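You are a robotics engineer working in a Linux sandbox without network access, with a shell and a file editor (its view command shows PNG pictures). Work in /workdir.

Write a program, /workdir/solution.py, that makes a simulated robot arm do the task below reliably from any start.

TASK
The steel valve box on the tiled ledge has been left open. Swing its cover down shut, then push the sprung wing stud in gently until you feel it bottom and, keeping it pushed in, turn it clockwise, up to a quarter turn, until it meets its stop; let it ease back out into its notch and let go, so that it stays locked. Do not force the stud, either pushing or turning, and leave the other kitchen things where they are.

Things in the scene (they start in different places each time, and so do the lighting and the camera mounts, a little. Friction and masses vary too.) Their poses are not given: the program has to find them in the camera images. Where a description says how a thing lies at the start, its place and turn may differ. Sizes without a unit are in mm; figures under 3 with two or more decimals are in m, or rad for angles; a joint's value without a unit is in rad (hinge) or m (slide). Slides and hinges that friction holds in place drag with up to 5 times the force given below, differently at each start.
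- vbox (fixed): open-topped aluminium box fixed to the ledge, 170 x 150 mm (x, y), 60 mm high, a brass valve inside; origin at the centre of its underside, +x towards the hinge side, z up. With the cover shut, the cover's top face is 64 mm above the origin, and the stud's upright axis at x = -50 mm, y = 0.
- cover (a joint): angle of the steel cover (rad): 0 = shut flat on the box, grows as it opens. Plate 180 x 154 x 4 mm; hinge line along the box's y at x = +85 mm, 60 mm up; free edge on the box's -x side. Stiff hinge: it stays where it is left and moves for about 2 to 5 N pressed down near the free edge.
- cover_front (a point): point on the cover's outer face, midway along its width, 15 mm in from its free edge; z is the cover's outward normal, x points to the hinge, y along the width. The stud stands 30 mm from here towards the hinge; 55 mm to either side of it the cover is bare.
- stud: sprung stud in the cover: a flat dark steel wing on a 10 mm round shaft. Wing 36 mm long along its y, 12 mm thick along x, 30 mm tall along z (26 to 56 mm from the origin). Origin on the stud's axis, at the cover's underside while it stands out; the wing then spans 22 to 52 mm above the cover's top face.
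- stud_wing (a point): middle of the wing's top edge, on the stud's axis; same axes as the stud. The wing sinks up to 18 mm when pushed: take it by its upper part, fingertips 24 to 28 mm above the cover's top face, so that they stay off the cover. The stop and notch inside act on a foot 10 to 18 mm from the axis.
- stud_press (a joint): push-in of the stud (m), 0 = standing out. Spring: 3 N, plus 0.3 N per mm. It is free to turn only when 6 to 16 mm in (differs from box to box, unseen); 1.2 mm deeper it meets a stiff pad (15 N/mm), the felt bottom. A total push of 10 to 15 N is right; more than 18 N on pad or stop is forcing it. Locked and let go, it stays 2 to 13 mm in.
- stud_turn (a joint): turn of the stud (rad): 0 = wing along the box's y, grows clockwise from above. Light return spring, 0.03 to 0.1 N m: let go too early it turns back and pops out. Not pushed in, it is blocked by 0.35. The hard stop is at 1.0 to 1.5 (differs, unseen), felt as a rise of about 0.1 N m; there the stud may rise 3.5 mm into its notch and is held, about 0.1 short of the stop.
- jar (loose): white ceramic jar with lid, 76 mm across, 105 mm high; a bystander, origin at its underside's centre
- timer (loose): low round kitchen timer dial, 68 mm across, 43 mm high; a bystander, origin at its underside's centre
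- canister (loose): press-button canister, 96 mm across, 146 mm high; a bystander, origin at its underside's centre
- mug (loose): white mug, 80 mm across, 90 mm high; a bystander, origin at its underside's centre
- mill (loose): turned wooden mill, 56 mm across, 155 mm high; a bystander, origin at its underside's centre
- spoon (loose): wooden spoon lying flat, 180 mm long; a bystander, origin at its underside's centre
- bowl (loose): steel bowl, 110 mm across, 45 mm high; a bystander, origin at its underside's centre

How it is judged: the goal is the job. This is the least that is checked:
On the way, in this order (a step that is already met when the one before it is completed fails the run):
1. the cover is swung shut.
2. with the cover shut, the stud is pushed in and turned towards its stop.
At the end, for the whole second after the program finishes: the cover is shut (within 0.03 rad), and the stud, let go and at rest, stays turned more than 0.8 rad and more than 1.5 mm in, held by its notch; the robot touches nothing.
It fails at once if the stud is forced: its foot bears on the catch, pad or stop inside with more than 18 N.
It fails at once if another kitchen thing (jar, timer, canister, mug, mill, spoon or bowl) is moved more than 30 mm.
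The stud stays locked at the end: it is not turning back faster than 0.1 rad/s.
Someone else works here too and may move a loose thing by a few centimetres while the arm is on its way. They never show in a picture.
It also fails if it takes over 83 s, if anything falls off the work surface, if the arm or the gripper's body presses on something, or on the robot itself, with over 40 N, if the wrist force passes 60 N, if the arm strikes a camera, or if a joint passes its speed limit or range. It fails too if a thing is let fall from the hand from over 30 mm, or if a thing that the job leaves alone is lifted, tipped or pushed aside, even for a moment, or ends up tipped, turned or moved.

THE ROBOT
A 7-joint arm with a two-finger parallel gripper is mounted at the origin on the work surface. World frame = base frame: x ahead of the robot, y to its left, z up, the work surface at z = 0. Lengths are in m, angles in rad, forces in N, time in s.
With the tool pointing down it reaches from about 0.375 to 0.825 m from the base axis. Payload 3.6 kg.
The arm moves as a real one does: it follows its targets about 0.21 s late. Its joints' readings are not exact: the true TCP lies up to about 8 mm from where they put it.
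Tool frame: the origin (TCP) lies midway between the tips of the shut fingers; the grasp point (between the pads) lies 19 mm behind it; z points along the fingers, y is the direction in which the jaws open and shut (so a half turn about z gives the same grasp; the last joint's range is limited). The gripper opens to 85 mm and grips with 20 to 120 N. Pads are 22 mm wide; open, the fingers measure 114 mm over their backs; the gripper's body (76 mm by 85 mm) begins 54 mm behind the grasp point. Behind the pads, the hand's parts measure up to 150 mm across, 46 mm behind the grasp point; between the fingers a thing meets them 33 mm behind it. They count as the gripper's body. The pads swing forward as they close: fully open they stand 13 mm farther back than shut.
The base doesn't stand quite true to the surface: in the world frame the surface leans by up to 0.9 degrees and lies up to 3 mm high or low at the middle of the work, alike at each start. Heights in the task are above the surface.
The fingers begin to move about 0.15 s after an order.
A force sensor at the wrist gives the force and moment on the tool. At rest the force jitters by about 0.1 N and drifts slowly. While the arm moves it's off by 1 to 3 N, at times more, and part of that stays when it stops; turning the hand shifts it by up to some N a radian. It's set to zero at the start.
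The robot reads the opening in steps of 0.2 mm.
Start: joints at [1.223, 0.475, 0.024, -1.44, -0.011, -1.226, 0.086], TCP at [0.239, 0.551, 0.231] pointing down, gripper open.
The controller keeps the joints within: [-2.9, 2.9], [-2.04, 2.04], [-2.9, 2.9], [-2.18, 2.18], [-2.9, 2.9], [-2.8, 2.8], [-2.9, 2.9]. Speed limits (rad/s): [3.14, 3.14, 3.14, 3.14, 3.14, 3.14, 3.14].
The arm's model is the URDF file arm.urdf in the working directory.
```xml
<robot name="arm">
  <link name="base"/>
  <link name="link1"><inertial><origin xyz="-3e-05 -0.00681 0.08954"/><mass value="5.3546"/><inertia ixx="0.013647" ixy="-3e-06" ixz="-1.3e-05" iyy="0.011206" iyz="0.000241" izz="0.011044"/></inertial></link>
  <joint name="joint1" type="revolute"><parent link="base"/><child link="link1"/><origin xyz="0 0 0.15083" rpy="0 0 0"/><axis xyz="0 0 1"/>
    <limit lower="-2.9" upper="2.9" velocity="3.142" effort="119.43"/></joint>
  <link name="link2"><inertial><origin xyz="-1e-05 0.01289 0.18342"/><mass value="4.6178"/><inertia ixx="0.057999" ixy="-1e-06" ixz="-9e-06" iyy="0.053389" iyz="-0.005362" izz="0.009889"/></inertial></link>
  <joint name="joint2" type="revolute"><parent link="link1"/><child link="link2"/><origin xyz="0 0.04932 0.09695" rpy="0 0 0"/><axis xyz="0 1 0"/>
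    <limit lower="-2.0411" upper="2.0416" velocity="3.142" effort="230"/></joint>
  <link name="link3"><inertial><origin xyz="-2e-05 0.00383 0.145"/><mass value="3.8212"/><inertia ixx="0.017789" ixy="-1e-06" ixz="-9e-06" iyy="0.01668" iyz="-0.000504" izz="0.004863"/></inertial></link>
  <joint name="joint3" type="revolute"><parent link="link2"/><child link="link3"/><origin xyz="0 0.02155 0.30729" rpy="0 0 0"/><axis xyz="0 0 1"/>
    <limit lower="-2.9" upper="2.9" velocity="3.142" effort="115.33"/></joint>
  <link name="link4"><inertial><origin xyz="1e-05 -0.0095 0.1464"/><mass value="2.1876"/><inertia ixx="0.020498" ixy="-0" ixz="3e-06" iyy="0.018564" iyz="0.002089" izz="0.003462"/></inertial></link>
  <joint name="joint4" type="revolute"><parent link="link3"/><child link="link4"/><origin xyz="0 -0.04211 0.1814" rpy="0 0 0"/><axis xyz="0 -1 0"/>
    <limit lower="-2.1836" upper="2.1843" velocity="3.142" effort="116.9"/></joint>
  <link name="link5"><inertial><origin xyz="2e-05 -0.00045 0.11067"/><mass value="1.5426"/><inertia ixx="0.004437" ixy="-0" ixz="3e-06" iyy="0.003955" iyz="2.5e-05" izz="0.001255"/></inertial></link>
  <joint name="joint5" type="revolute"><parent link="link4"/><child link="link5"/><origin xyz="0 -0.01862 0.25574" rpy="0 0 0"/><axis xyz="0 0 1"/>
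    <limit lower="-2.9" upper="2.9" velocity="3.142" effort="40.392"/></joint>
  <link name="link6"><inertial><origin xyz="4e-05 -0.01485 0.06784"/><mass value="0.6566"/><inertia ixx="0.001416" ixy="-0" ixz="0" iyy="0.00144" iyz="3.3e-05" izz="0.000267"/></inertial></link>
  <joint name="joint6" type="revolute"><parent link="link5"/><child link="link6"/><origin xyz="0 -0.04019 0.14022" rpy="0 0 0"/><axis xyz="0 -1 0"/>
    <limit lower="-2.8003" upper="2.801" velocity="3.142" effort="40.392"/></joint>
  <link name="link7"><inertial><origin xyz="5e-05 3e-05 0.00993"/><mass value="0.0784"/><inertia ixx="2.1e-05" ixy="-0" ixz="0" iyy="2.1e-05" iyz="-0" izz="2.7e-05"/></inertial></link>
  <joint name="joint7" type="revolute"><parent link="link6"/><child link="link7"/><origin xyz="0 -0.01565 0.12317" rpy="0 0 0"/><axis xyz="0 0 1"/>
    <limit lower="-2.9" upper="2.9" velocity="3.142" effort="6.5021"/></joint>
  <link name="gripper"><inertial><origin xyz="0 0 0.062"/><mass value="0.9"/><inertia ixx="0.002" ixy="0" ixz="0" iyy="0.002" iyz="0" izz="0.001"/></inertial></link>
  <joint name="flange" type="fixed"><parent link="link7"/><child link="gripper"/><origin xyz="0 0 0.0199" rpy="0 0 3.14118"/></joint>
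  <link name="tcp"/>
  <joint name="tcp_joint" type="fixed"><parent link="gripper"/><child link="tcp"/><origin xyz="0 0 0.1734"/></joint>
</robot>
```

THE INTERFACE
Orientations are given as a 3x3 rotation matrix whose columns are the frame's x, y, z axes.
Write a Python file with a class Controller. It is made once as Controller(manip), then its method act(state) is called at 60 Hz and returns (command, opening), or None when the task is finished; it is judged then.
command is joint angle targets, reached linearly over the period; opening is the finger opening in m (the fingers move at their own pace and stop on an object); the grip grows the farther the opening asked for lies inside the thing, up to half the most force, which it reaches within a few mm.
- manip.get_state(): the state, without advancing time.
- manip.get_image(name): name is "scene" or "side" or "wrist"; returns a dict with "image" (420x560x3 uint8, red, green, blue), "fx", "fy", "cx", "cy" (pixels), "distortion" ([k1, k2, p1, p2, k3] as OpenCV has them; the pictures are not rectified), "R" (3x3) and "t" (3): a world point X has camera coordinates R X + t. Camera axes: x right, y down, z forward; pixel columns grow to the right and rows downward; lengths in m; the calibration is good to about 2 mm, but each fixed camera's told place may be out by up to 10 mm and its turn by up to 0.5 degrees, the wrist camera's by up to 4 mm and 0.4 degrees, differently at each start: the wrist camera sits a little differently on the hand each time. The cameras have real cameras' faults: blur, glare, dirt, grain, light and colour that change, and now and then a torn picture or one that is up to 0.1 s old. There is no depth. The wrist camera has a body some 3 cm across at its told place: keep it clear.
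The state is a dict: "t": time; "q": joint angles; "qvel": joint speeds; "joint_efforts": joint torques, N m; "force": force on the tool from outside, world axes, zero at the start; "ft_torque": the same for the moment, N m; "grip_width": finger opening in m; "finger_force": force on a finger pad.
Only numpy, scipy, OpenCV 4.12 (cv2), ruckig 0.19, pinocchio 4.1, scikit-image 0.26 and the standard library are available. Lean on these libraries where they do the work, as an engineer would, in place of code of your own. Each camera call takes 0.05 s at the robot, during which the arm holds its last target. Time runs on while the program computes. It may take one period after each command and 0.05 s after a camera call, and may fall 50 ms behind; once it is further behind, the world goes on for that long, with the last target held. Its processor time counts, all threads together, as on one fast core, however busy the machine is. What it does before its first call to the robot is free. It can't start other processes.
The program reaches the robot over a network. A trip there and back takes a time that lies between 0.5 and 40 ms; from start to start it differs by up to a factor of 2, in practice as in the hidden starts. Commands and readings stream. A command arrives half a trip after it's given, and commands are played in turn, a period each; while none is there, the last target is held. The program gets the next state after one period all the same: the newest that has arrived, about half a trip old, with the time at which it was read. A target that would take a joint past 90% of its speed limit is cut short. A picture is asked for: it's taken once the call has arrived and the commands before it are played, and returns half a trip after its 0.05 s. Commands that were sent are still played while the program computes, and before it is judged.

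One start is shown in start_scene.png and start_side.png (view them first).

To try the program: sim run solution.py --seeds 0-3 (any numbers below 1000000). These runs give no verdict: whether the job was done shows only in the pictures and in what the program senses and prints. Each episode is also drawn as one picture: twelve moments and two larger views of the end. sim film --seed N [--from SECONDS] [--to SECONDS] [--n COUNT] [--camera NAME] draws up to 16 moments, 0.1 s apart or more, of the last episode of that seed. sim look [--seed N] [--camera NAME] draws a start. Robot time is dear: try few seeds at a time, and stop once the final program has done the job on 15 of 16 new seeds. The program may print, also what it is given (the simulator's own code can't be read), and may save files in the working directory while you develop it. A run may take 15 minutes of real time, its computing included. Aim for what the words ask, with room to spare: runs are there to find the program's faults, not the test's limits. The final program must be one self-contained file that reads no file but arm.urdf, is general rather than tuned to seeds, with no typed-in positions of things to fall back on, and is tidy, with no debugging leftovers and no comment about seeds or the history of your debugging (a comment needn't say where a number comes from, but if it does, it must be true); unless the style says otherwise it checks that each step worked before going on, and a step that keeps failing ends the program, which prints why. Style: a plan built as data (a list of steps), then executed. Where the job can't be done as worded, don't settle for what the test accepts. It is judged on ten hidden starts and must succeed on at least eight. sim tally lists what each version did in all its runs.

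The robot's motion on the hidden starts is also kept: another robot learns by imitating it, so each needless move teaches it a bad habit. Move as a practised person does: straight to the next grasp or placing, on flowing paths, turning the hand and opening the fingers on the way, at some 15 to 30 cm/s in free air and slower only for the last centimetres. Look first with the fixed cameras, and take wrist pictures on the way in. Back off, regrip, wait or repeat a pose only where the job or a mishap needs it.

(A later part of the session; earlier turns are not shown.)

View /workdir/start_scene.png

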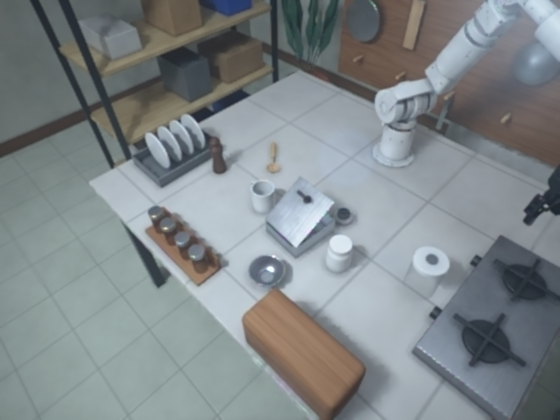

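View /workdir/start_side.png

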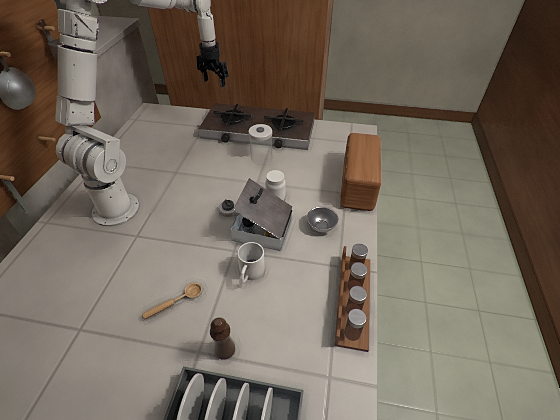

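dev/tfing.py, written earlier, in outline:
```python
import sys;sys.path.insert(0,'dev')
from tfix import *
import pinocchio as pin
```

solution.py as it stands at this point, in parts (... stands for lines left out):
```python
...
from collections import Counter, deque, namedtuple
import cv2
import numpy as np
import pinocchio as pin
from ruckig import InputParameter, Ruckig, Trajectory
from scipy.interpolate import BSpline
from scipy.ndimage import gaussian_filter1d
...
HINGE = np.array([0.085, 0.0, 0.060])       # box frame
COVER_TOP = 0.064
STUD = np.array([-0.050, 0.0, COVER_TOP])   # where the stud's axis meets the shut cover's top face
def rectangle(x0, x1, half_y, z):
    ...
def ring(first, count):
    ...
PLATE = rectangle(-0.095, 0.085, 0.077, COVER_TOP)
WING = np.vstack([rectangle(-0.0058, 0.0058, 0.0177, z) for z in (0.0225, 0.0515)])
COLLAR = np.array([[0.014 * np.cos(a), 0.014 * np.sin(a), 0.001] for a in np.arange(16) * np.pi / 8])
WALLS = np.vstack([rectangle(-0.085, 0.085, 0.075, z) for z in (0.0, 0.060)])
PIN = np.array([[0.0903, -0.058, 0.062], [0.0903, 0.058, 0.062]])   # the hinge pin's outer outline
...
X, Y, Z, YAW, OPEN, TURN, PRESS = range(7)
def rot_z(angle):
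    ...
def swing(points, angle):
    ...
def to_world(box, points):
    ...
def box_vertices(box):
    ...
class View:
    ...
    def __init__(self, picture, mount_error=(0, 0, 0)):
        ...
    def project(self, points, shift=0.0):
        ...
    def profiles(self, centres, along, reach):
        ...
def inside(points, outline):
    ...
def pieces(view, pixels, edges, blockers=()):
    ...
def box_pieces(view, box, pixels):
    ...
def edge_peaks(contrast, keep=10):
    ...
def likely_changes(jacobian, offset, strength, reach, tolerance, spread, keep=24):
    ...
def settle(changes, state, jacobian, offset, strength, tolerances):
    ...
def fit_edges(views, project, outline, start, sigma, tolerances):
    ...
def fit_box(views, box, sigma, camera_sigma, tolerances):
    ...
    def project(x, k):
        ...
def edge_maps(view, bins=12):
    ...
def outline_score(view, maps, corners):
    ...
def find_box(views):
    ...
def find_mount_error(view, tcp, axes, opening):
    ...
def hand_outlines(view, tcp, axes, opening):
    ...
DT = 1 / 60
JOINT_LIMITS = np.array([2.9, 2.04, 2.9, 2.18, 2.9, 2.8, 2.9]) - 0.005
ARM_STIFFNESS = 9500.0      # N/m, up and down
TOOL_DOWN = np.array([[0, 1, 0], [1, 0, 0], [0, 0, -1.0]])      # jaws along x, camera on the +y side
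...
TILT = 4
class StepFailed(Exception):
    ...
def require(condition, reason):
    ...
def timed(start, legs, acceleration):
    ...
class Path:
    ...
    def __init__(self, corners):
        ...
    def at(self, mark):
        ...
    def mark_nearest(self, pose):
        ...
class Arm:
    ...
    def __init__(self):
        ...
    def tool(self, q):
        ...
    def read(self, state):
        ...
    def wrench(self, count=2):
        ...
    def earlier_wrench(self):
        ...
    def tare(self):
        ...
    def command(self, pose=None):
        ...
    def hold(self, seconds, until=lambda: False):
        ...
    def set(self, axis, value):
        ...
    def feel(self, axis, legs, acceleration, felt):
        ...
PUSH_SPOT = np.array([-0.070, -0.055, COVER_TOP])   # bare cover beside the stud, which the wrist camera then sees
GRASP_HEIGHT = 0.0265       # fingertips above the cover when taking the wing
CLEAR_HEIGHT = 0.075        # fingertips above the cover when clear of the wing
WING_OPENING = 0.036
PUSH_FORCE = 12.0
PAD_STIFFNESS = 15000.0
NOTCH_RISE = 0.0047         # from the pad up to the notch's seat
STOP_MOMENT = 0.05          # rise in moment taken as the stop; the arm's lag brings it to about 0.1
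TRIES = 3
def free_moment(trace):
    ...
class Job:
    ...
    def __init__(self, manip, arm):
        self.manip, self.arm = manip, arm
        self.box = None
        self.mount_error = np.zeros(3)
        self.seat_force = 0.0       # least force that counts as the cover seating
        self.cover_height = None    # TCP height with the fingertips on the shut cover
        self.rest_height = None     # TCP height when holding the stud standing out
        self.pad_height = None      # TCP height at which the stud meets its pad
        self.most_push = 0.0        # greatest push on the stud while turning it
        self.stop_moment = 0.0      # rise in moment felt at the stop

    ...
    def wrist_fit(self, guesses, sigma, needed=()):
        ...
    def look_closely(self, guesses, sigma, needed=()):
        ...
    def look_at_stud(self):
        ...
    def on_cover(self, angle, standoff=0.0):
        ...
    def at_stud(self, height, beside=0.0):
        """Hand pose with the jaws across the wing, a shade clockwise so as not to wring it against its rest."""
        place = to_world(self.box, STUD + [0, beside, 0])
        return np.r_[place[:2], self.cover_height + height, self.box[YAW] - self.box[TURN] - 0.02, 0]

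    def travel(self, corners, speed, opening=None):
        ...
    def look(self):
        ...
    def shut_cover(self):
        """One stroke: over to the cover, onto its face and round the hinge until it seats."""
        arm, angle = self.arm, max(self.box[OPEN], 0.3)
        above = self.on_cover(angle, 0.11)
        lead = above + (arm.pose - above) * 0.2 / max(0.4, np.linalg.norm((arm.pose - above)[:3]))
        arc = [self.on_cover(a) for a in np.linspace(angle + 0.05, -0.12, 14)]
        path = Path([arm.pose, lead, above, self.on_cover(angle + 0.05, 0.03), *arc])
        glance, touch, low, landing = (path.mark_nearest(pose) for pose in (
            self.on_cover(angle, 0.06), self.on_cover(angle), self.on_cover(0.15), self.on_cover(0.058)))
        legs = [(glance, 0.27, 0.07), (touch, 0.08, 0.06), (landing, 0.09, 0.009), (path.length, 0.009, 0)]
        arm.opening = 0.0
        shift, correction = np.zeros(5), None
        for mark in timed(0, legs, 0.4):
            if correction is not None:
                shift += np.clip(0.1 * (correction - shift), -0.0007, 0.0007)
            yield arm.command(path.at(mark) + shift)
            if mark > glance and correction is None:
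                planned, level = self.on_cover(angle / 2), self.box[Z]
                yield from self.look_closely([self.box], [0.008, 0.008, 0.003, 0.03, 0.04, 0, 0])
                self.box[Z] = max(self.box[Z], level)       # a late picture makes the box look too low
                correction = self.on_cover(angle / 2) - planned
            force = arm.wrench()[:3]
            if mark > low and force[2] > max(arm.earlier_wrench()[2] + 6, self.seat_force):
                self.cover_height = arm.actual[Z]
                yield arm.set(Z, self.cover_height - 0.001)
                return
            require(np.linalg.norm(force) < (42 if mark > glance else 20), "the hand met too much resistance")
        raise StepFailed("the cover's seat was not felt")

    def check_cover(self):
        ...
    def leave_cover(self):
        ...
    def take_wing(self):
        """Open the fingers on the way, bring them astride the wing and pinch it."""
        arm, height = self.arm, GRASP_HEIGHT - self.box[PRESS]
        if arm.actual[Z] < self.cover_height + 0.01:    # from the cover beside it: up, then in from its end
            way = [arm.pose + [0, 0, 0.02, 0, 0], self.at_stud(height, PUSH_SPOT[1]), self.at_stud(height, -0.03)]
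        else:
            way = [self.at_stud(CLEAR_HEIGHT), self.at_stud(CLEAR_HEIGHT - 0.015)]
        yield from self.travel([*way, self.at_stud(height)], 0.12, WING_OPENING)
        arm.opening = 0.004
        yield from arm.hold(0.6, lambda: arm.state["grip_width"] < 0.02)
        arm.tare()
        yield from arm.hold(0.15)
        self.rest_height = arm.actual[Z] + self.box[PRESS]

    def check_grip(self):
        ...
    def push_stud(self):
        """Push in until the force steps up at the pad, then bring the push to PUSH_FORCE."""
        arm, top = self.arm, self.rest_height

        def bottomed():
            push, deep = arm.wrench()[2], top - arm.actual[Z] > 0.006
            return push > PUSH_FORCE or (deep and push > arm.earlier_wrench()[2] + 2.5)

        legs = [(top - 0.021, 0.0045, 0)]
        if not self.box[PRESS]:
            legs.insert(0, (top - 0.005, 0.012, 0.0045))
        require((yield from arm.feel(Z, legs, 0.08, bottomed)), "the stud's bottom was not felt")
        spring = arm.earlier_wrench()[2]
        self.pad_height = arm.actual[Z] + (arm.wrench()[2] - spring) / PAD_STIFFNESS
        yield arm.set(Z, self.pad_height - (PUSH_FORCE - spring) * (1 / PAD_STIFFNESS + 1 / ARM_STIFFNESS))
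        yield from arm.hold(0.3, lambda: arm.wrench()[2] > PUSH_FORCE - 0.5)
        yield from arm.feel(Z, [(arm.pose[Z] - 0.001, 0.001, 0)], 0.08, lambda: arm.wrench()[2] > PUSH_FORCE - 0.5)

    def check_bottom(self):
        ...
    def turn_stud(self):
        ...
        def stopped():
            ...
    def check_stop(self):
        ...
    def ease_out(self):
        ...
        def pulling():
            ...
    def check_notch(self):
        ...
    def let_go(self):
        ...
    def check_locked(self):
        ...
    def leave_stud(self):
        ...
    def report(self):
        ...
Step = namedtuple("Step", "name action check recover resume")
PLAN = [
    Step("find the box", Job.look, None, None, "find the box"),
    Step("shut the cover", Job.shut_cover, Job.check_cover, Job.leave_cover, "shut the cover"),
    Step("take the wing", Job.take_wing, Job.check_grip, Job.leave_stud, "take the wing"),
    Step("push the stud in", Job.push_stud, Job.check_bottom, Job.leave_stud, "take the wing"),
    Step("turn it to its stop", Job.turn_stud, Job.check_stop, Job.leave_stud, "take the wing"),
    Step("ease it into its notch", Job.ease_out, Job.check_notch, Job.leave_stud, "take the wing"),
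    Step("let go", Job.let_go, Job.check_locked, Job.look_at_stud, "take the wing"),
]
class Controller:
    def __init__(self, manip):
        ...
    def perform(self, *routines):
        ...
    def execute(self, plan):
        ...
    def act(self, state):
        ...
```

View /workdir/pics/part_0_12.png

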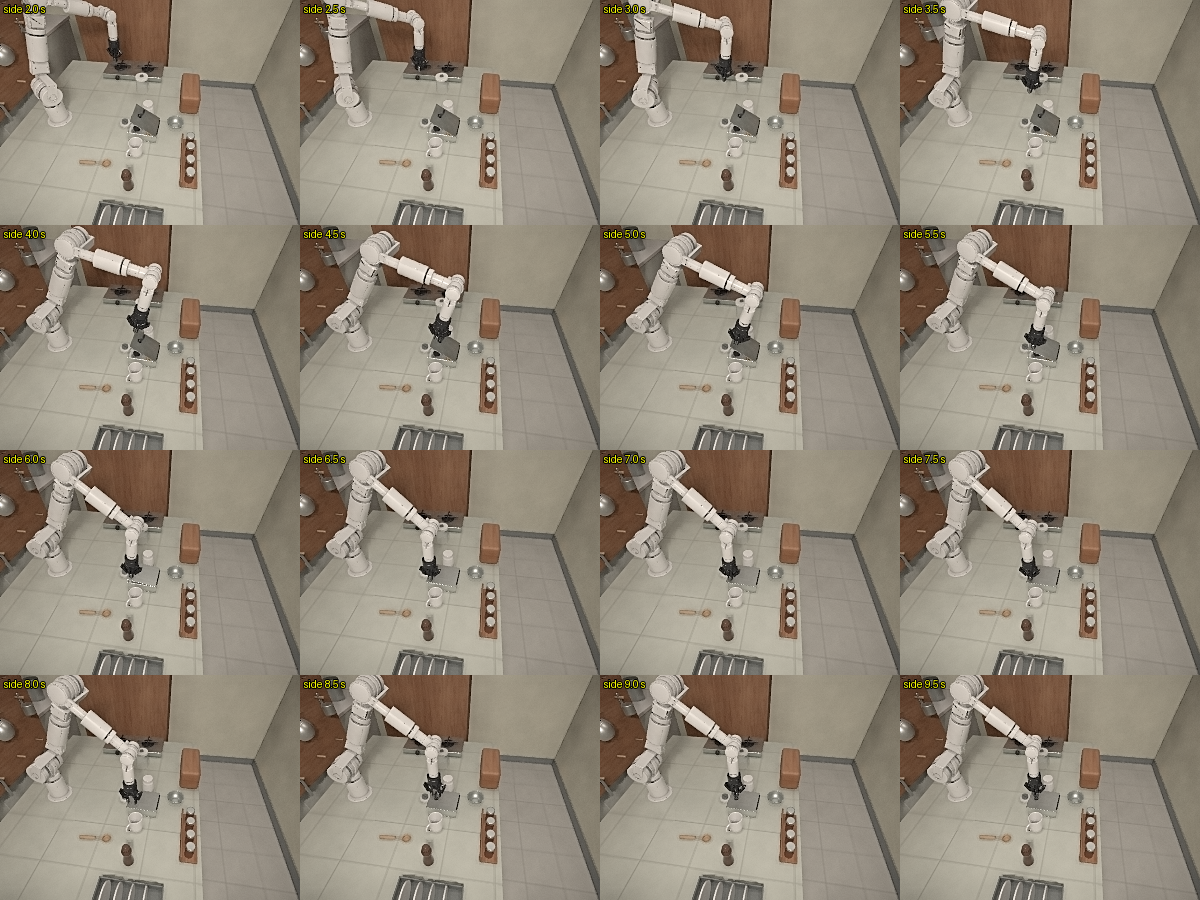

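```bash
cd /workdir; python3 - <<'E'
s=open('solution.py').read()
s=s.replace('''        glance, touch, low, landing = (path.mark_nearest(pose) for pose in (
            self.on_cover(angle, 0.06), self.on_cover(angle), self.on_cover(0.15), self.on_cover(0.058)))
''','''        glance, touch, landing = (path.mark_nearest(pose) for pose in
                                  (self.on_cover(angle, 0.06), self.on_cover(angle), self.on_cover(0.058)))
''').replace('''            force = arm.wrench()[:3]
            if mark > low and force[2] >''','''            force, stalled = arm.wrench()[:3], mark > touch and arm.climb > -0.004
            if stalled and force[2] >''').replace("(42 if mark","(46 if mark")
open('solution.py','w').write(s)
E
cat > dev/marg.py <<'E'
import sys;sys.path.insert(0,'dev')
from tfing import *
for f in sorted(glob.glob('data/[bce]_*')):
    D=pickle.load(open(f,'rb'));L=D['log'];I=D['info'];a=Arm();ex=[];cl=[];tq=[]
    for l in L:
        a.read(l);a.pose=l['cmd']
        d=a.wrench()[2]-a.earlier_wrench()[2]
        if l['tag'].startswith('push') and I['rest_height']-l['x'][2]>.006 and l['x'][2]>I['pad_height']+.0004: ex.append(d)
        if l['tag'].startswith(('shut','swing')) and l['x'][2]<.12:
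            cl.append((a.climb*1e3,d,(l['x'][2]-I['cover_height'])*1e3))
    cl=np.array(cl);k=np.argmax((cl[:,1]>6)&(cl[:,2]<1))
    print(f,'push free excess %.2f'%max(ex),'| climb at seat trigger %.1f, slowest before %.1f, speed at 0.6mm %.1f'%(cl[k,0],cl[cl[:,2]>.8,0].max(),cl[cl[:,2]>.6,0][-1]))
E_=[]
for f in sorted(glob.glob('data/s_*')):
    d=pickle.load(open(f,'rb'));e,q=find_mount_error(View(d['wrist']),*fk(d['state2']['q']),d['state2']['grip_width']);E_.append([*e*1e3,q])
E_=np.array(E_);print(E_.mean(0),E_.std(0),E_.min(0),E_.max(0))
E
python3 dev/marg.py
```

```text
data/b_185535.pkl push free excess 0.81 | climb at seat trigger -73.4, slowest before -5.9, speed at 0.6mm -6.4
data/b_185591.pkl push free excess 0.87 | climb at seat trigger -71.8, slowest before -5.8, speed at 0.6mm -6.6
data/b_185605.pkl push free excess 0.88 | climb at seat trigger -77.4, slowest before -9.4, speed at 0.6mm -8.0
data/c_188827.pkl push free excess 0.85 | climb at seat trigger -2.5, slowest before -6.1, speed at 0.6mm -7.7
data/c_188858.pkl push free excess 1.17 | climb at seat trigger -3.5, slowest before -6.5, speed at 0.6mm -8.0
data/c_188897.pkl push free excess 1.05 | climb at seat trigger -3.9, slowest before -9.9, speed at 0.6mm -9.7
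data/c_188911.pkl push free excess 0.92 | climb at seat trigger -2.5, slowest before -6.9, speed at 0.6mm -6.8
data/c_189447.pkl push free excess 0.93 | climb at seat trigger -2.5, slowest before -7.2, speed at 0.6mm -7.5
data/c_189480.pkl push free excess 1.00 | climb at seat trigger -3.8, slowest before -5.8, speed at 0.6mm -5.7
data/e_196669.pkl push free excess 1.22 | climb at seat trigger -2.2, slowest before -5.8, speed at 0.6mm -7.7
data/e_198101.pkl push free excess 1.12 | climb at seat trigger -1.8, slowest before -6.2, speed at 0.6mm -6.2
data/e_198145.pkl push free excess 1.19 | climb at seat trigger -1.7, slowest before -6.3, speed at 0.6mm -8.0
data/e_198203.pkl push free excess 0.76 | climb at seat trigger -1.5, slowest before -6.2, speed at 0.6mm -6.6
[-0.81   0.964  0.216  0.796] [1.383 1.351 1.572 0.024] [-4.009 -2.245 -2.255  0.734] [1.549 3.009 3.043 0.829]
```

```bash
cd /workdir; md5sum solution.py; sim run solution.py --seeds 1000-1007
```

```text
62feb4eecf931a9ef31cdeb3e12f220d  solution.py
seed 1000: ran (19.36 s, 0.53 s of it while the program computed)
  peaks (forces smoothed over 0.04 s; joint_speed as a share of its limit): {'wrist_N': 25.81, 'joint_speed': 0.25}
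  printed:
    Done: the cover is shut and the stud locked at 0.97 rad, 5.5 mm in (pushed with up to 12.3 N, stop felt as 0.07 N m).
seed 1001: ran (19.04 s, 0.54 s of it while the program computed)
  peaks (forces smoothed over 0.04 s; joint_speed as a share of its limit): {'wrist_N': 15.63, 'joint_speed': 0.23}
  printed:
    Done: the cover is shut and the stud locked at 1.08 rad, 3.2 mm in (pushed with up to 12.9 N, stop felt as 0.07 N m).
seed 1002: ran (22.4 s, 0.47 s of it while the program computed)
  peaks (forces smoothed over 0.04 s; joint_speed as a share of its limit): {'wrist_N': 17.77, 'joint_speed': 0.21}
  printed:
    Done: the cover is shut and the stud locked at 1.26 rad, 11.5 mm in (pushed with up to 14.0 N, stop felt as 0.07 N m).
seed 1003: ran (20.12 s, 0.4 s of it while the program computed)
  peaks (forces smoothed over 0.04 s; joint_speed as a share of its limit): {'wrist_N': 18.75, 'joint_speed': 0.24}
  printed:
    Done: the cover is shut and the stud locked at 1.08 rad, 11.6 mm in (pushed with up to 13.2 N, stop felt as 0.07 N m).
seed 1004: ran (17.37 s, 0.17 s of it while the program computed)
  peaks (forces smoothed over 0.04 s; joint_speed as a share of its limit): {'wrist_N': 18.88, 'joint_speed': 0.23}
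  printed:
    Done: the cover is shut and the stud locked at 0.97 rad, 5.4 mm in (pushed with up to 14.0 N, stop felt as 0.07 N m).
seed 1005: ran (22.24 s, 0.23 s of it while the program computed)
  peaks (forces smoothed over 0.04 s; joint_speed as a share of its limit): {'wrist_N': 18.89, 'joint_speed': 0.23}
  printed:
    Done: the cover is shut and the stud locked at 1.34 rad, 11.5 mm in (pushed with up to 15.4 N, stop felt as 0.07 N m).
seed 1006: ran (18.03 s, 0.26 s of it while the program computed)
  peaks (forces smoothed over 0.04 s; joint_speed as a share of its limit): {'wrist_N': 21.43, 'joint_speed': 0.22}
  printed:
    Done: the cover is shut and the stud locked at 0.99 rad, 4.2 mm in (pushed with up to 13.5 N, stop felt as 0.07 N m).
seed 1007: ran (19.21 s, 0.49 s of it while the program computed)
  peaks (forces smoothed over 0.04 s; joint_speed as a share of its limit): {'wrist_N': 16.71, 'joint_speed': 0.26}
  printed:
    Done: the cover is shut and the stud locked at 0.99 rad, 7.9 mm in (pushed with up to 13.9 N, stop felt as 0.07 N m).
seed 1000 drawn, picture: /workdir/pics/film_54_1000.png
seed 1001 drawn, picture: /workdir/pics/film_54_1001.png
seed 1002 drawn, picture: /workdir/pics/film_54_1002.png
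seed 1003 drawn, picture: /workdir/pics/film_54_1003.png
seed 1004 drawn, picture: /workdir/pics/film_54_1004.png
seed 1005 drawn, picture: /workdir/pics/film_54_1005.png
seed 1006 drawn, picture: /workdir/pics/film_54_1006.png
seed 1007 drawn, picture: /workdir/pics/film_54_1007.png
8 run
```

```bash
cd /workdir; sim run solution.py --seeds 1008-1015; cat > dev/ends.py <<'E'
import cv2,glob,numpy as np
for n,r in enumerate((range(1000,1008),range(1008,1016))):
    T=[]
    for s in r:
        im=cv2.imread(glob.glob('pics/film_*_%d.png'%s)[0])
        T.append(cv2.putText(np.hstack([im[:225,:300],im[450:675,900:],cv2.resize(im[675:,:600],(300,225),interpolation=cv2.INTER_AREA)]),str(s),(610,215),0,.6,(0,255,255),2))
    cv2.imwrite('pics/ends%d.png'%n,np.vstack([np.hstack(T[i:i+2]) for i in range(0,8,2)]))
E
python3 dev/ends.py; sim tally solution.py
```

View /workdir/pics/ends0.png

View /workdir/pics/ends1.png

```text
seed 1008: ran (22.59 s, 0.32 s of it while the program computed)
  peaks (forces smoothed over 0.04 s; joint_speed as a share of its limit): {'wrist_N': 14.06, 'joint_speed': 0.23}
  printed:
    Done: the cover is shut and the stud locked at 1.35 rad, 10.7 mm in (pushed with up to 13.8 N, stop felt as 0.06 N m).
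seed 1009: ran (20.58 s, 0.32 s of it while the program computed)
  peaks (forces smoothed over 0.04 s; joint_speed as a share of its limit): {'wrist_N': 19.44, 'joint_speed': 0.29}
  printed:
    Done: the cover is shut and the stud locked at 1.24 rad, 12.7 mm in (pushed with up to 14.2 N, stop felt as 0.08 N m).
seed 1010: ran (20.29 s, 0.28 s of it while the program computed)
  peaks (forces smoothed over 0.04 s; joint_speed as a share of its limit): {'wrist_N': 23.24, 'joint_speed': 0.29}
  printed:
    Done: the cover is shut and the stud locked at 1.28 rad, 9.1 mm in (pushed with up to 12.1 N, stop felt as 0.07 N m).
seed 1011: ran (20.02 s, 0.29 s of it while the program computed)
  peaks (forces smoothed over 0.04 s; joint_speed as a share of its limit): {'wrist_N': 18.31, 'joint_speed': 0.29}
  printed:
    Done: the cover is shut and the stud locked at 1.06 rad, 11.1 mm in (pushed with up to 15.3 N, stop felt as 0.07 N m).
seed 1012: ran (20.72 s, 0.47 s of it while the program computed)
  peaks (forces smoothed over 0.04 s; joint_speed as a share of its limit): {'wrist_N': 18.31, 'joint_speed': 0.24}
  printed:
    Done: the cover is shut and the stud locked at 1.09 rad, 9.3 mm in (pushed with up to 14.0 N, stop felt as 0.06 N m).
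seed 1013: ran (19.55 s, 0.34 s of it while the program computed)
  peaks (forces smoothed over 0.04 s; joint_speed as a share of its limit): {'wrist_N': 20.26, 'joint_speed': 0.21}
  printed:
    Done: the cover is shut and the stud locked at 0.99 rad, 7.4 mm in (pushed with up to 14.6 N, stop felt as 0.07 N m).
seed 1014: ran (19.88 s, 0.54 s of it while the program computed)
  peaks (forces smoothed over 0.04 s; joint_speed as a share of its limit): {'wrist_N': 20.99, 'joint_speed': 0.35}
  printed:
    Done: the cover is shut and the stud locked at 1.12 rad, 10.1 mm in (pushed with up to 12.1 N, stop felt as 0.07 N m).
seed 1015: ran (21.8 s, 0.55 s of it while the program computed)
  peaks (forces smoothed over 0.04 s; joint_speed as a share of its limit): {'wrist_N': 17.66, 'joint_speed': 0.25}
  printed:
    Done: the cover is shut and the stud locked at 1.33 rad, 6.6 mm in (pushed with up to 13.6 N, stop felt as 0.07 N m).
seed 1008 drawn, picture: /workdir/pics/film_62_1008.png
seed 1009 drawn, picture: /workdir/pics/film_62_1009.png
seed 1010 drawn, picture: /workdir/pics/film_62_1010.png
seed 1011 drawn, picture: /workdir/pics/film_62_1011.png
seed 1012 drawn, picture: /workdir/pics/film_62_1012.png
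seed 1013 drawn, picture: /workdir/pics/film_62_1013.png
seed 1014 drawn, picture: /workdir/pics/film_62_1014.png
seed 1015 drawn, picture: /workdir/pics/film_62_1015.png
8 run
version 1, dev/probe0.py: 24 runs, on seeds 0-23; peak wrist force 0 N, highest fall 0 mm, largest shift of a thing to be left alone 0 mm
version 2, dev/probe1.py: 4 runs, on seeds 0-3; peak wrist force 19 N, highest fall 0 mm, largest shift of a thing to be left alone 0 mm
version 3, dev/run_a.py: 2 runs, on seeds 0-1; peak wrist force 24 N, highest fall 0 mm, largest shift of a thing to be left alone 0 mm
version 4, dev/run_b.py: 3 runs, on seeds 0-2; peak wrist force 25 N, highest fall 0 mm, largest shift of a thing to be left alone 0 mm
version 5, dev/run_c.py: 6 runs, on seeds 4-9; peak wrist force 20 N, highest fall 0 mm, largest shift of a thing to be left alone 0 mm
version 6, dev/run_d.py: 2 runs, on seeds 10-11; peak wrist force 40 N, highest fall 0 mm, largest shift of a thing to be left alone 0 mm
version 7, dev/run_e.py: 4 runs, on seeds 10,12-14; peak wrist force 21 N, highest fall 0 mm, largest shift of a thing to be left alone 0 mm
version 8, dev/run_f.py: 1 runs, on seeds 11; peak wrist force 20 N, highest fall 0 mm, largest shift of a thing to be left alone 0 mm
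version 9, solution.py as it stands: 16 runs, on seeds 1000-1015; peak wrist force 26 N, highest fall 0 mm, largest shift of a thing to be left alone 0 mm
```

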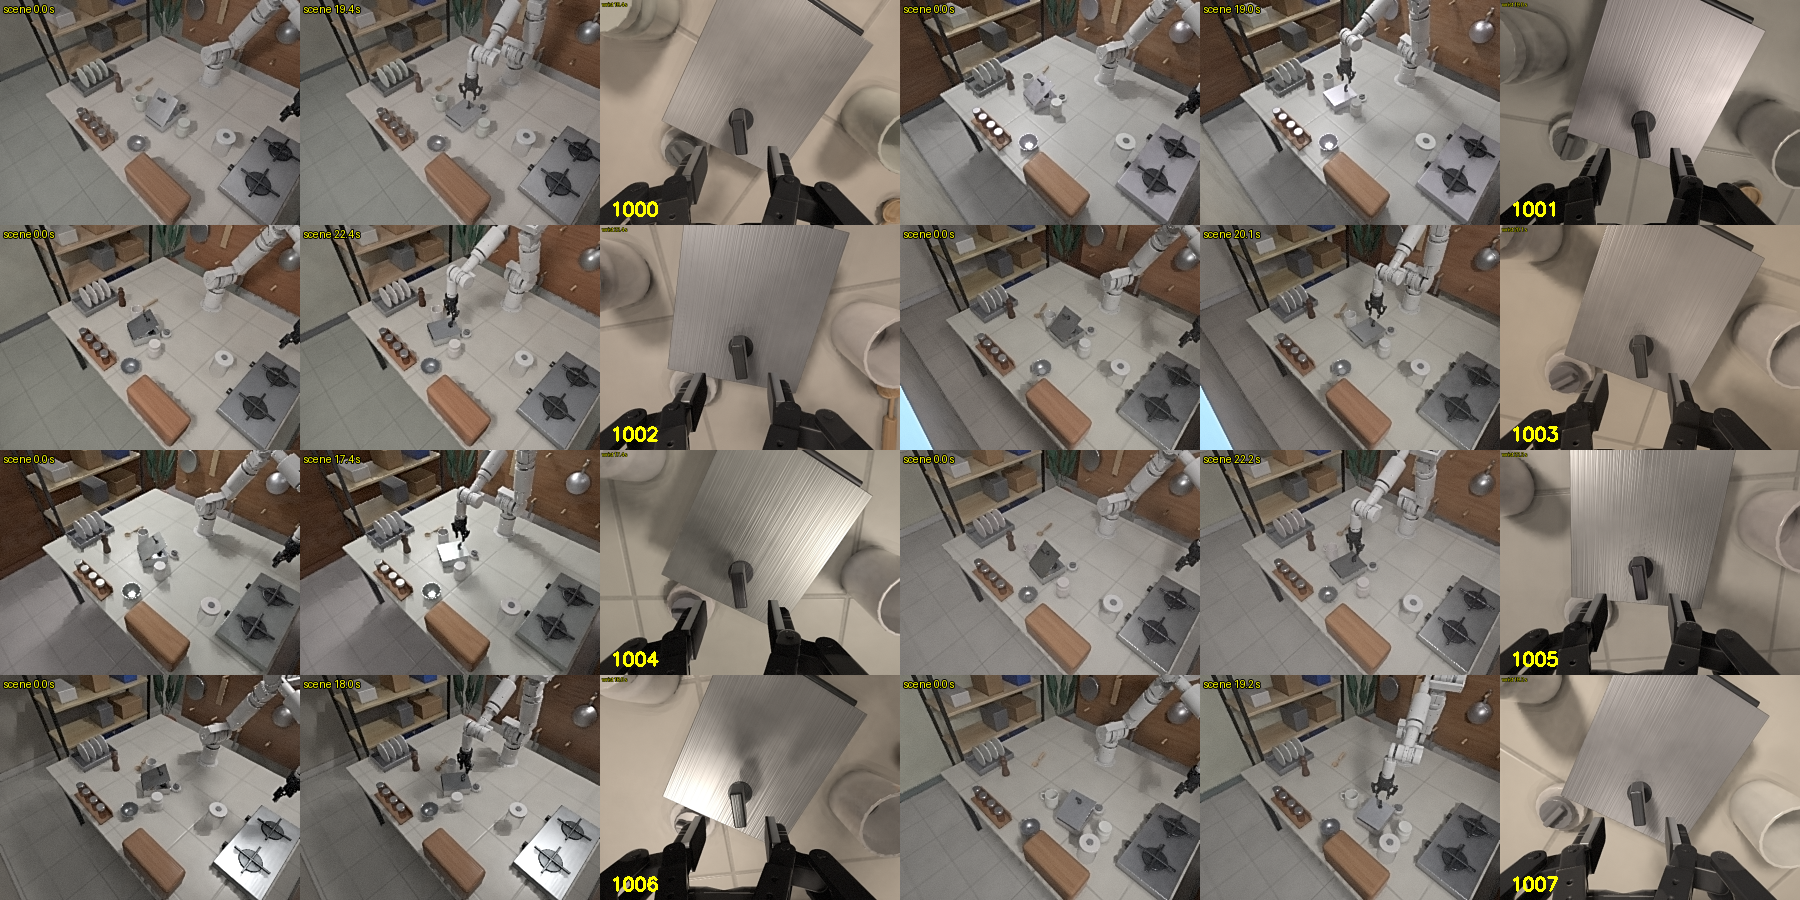

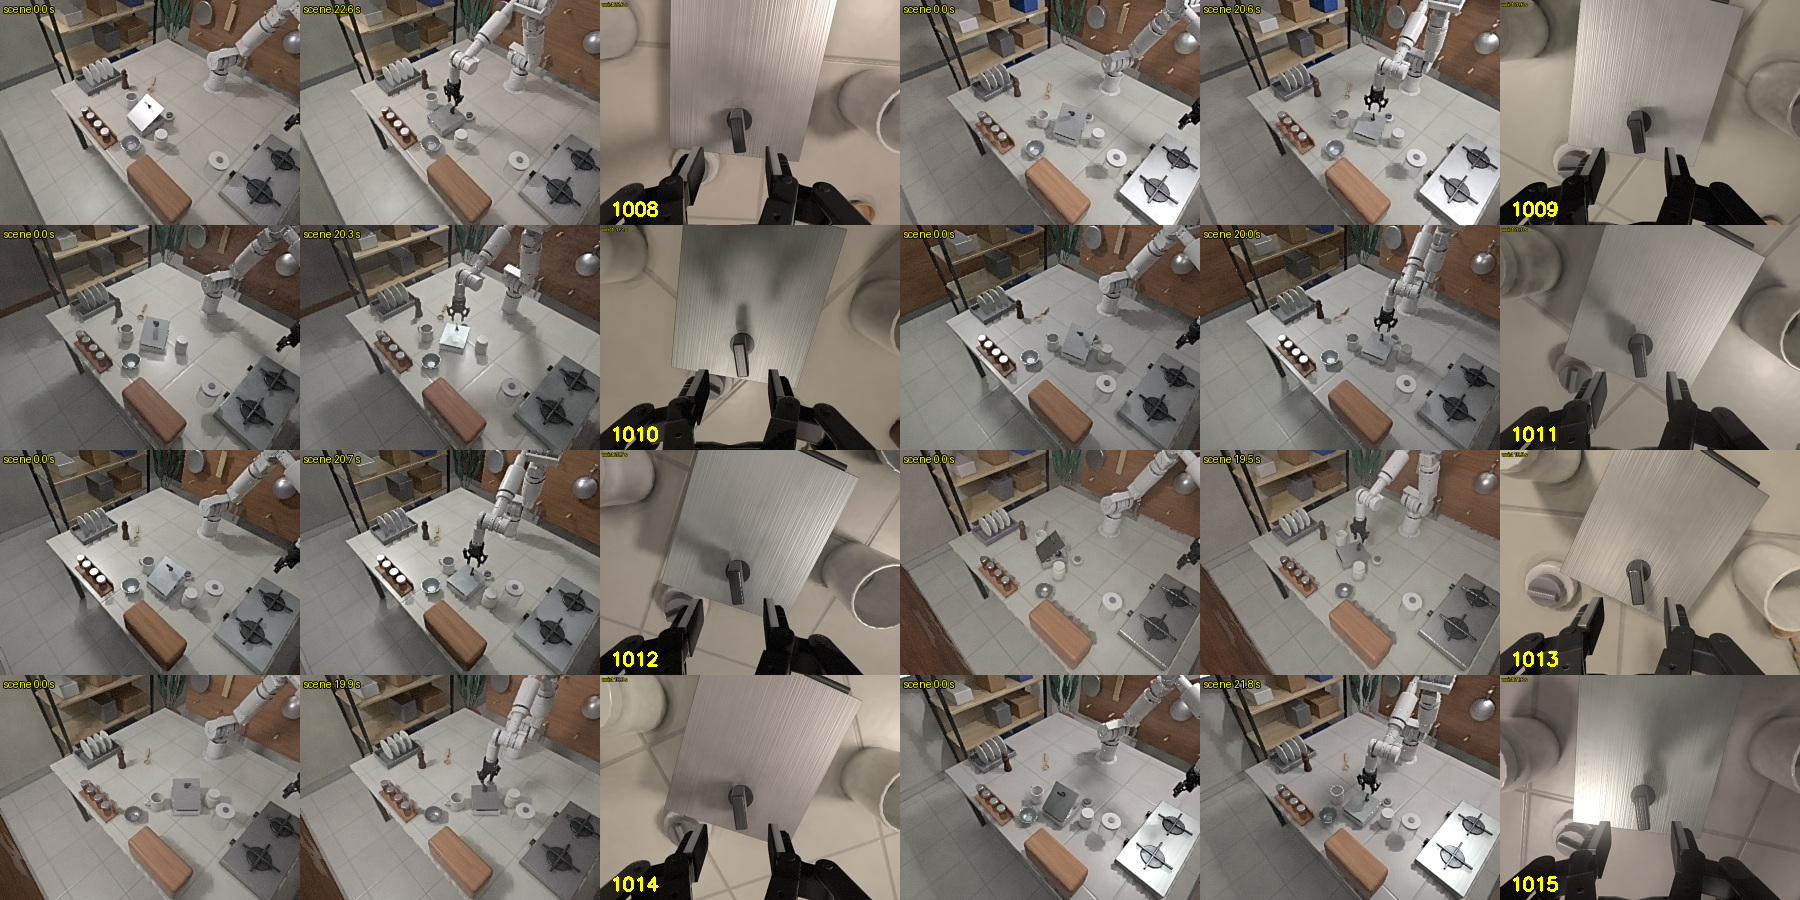

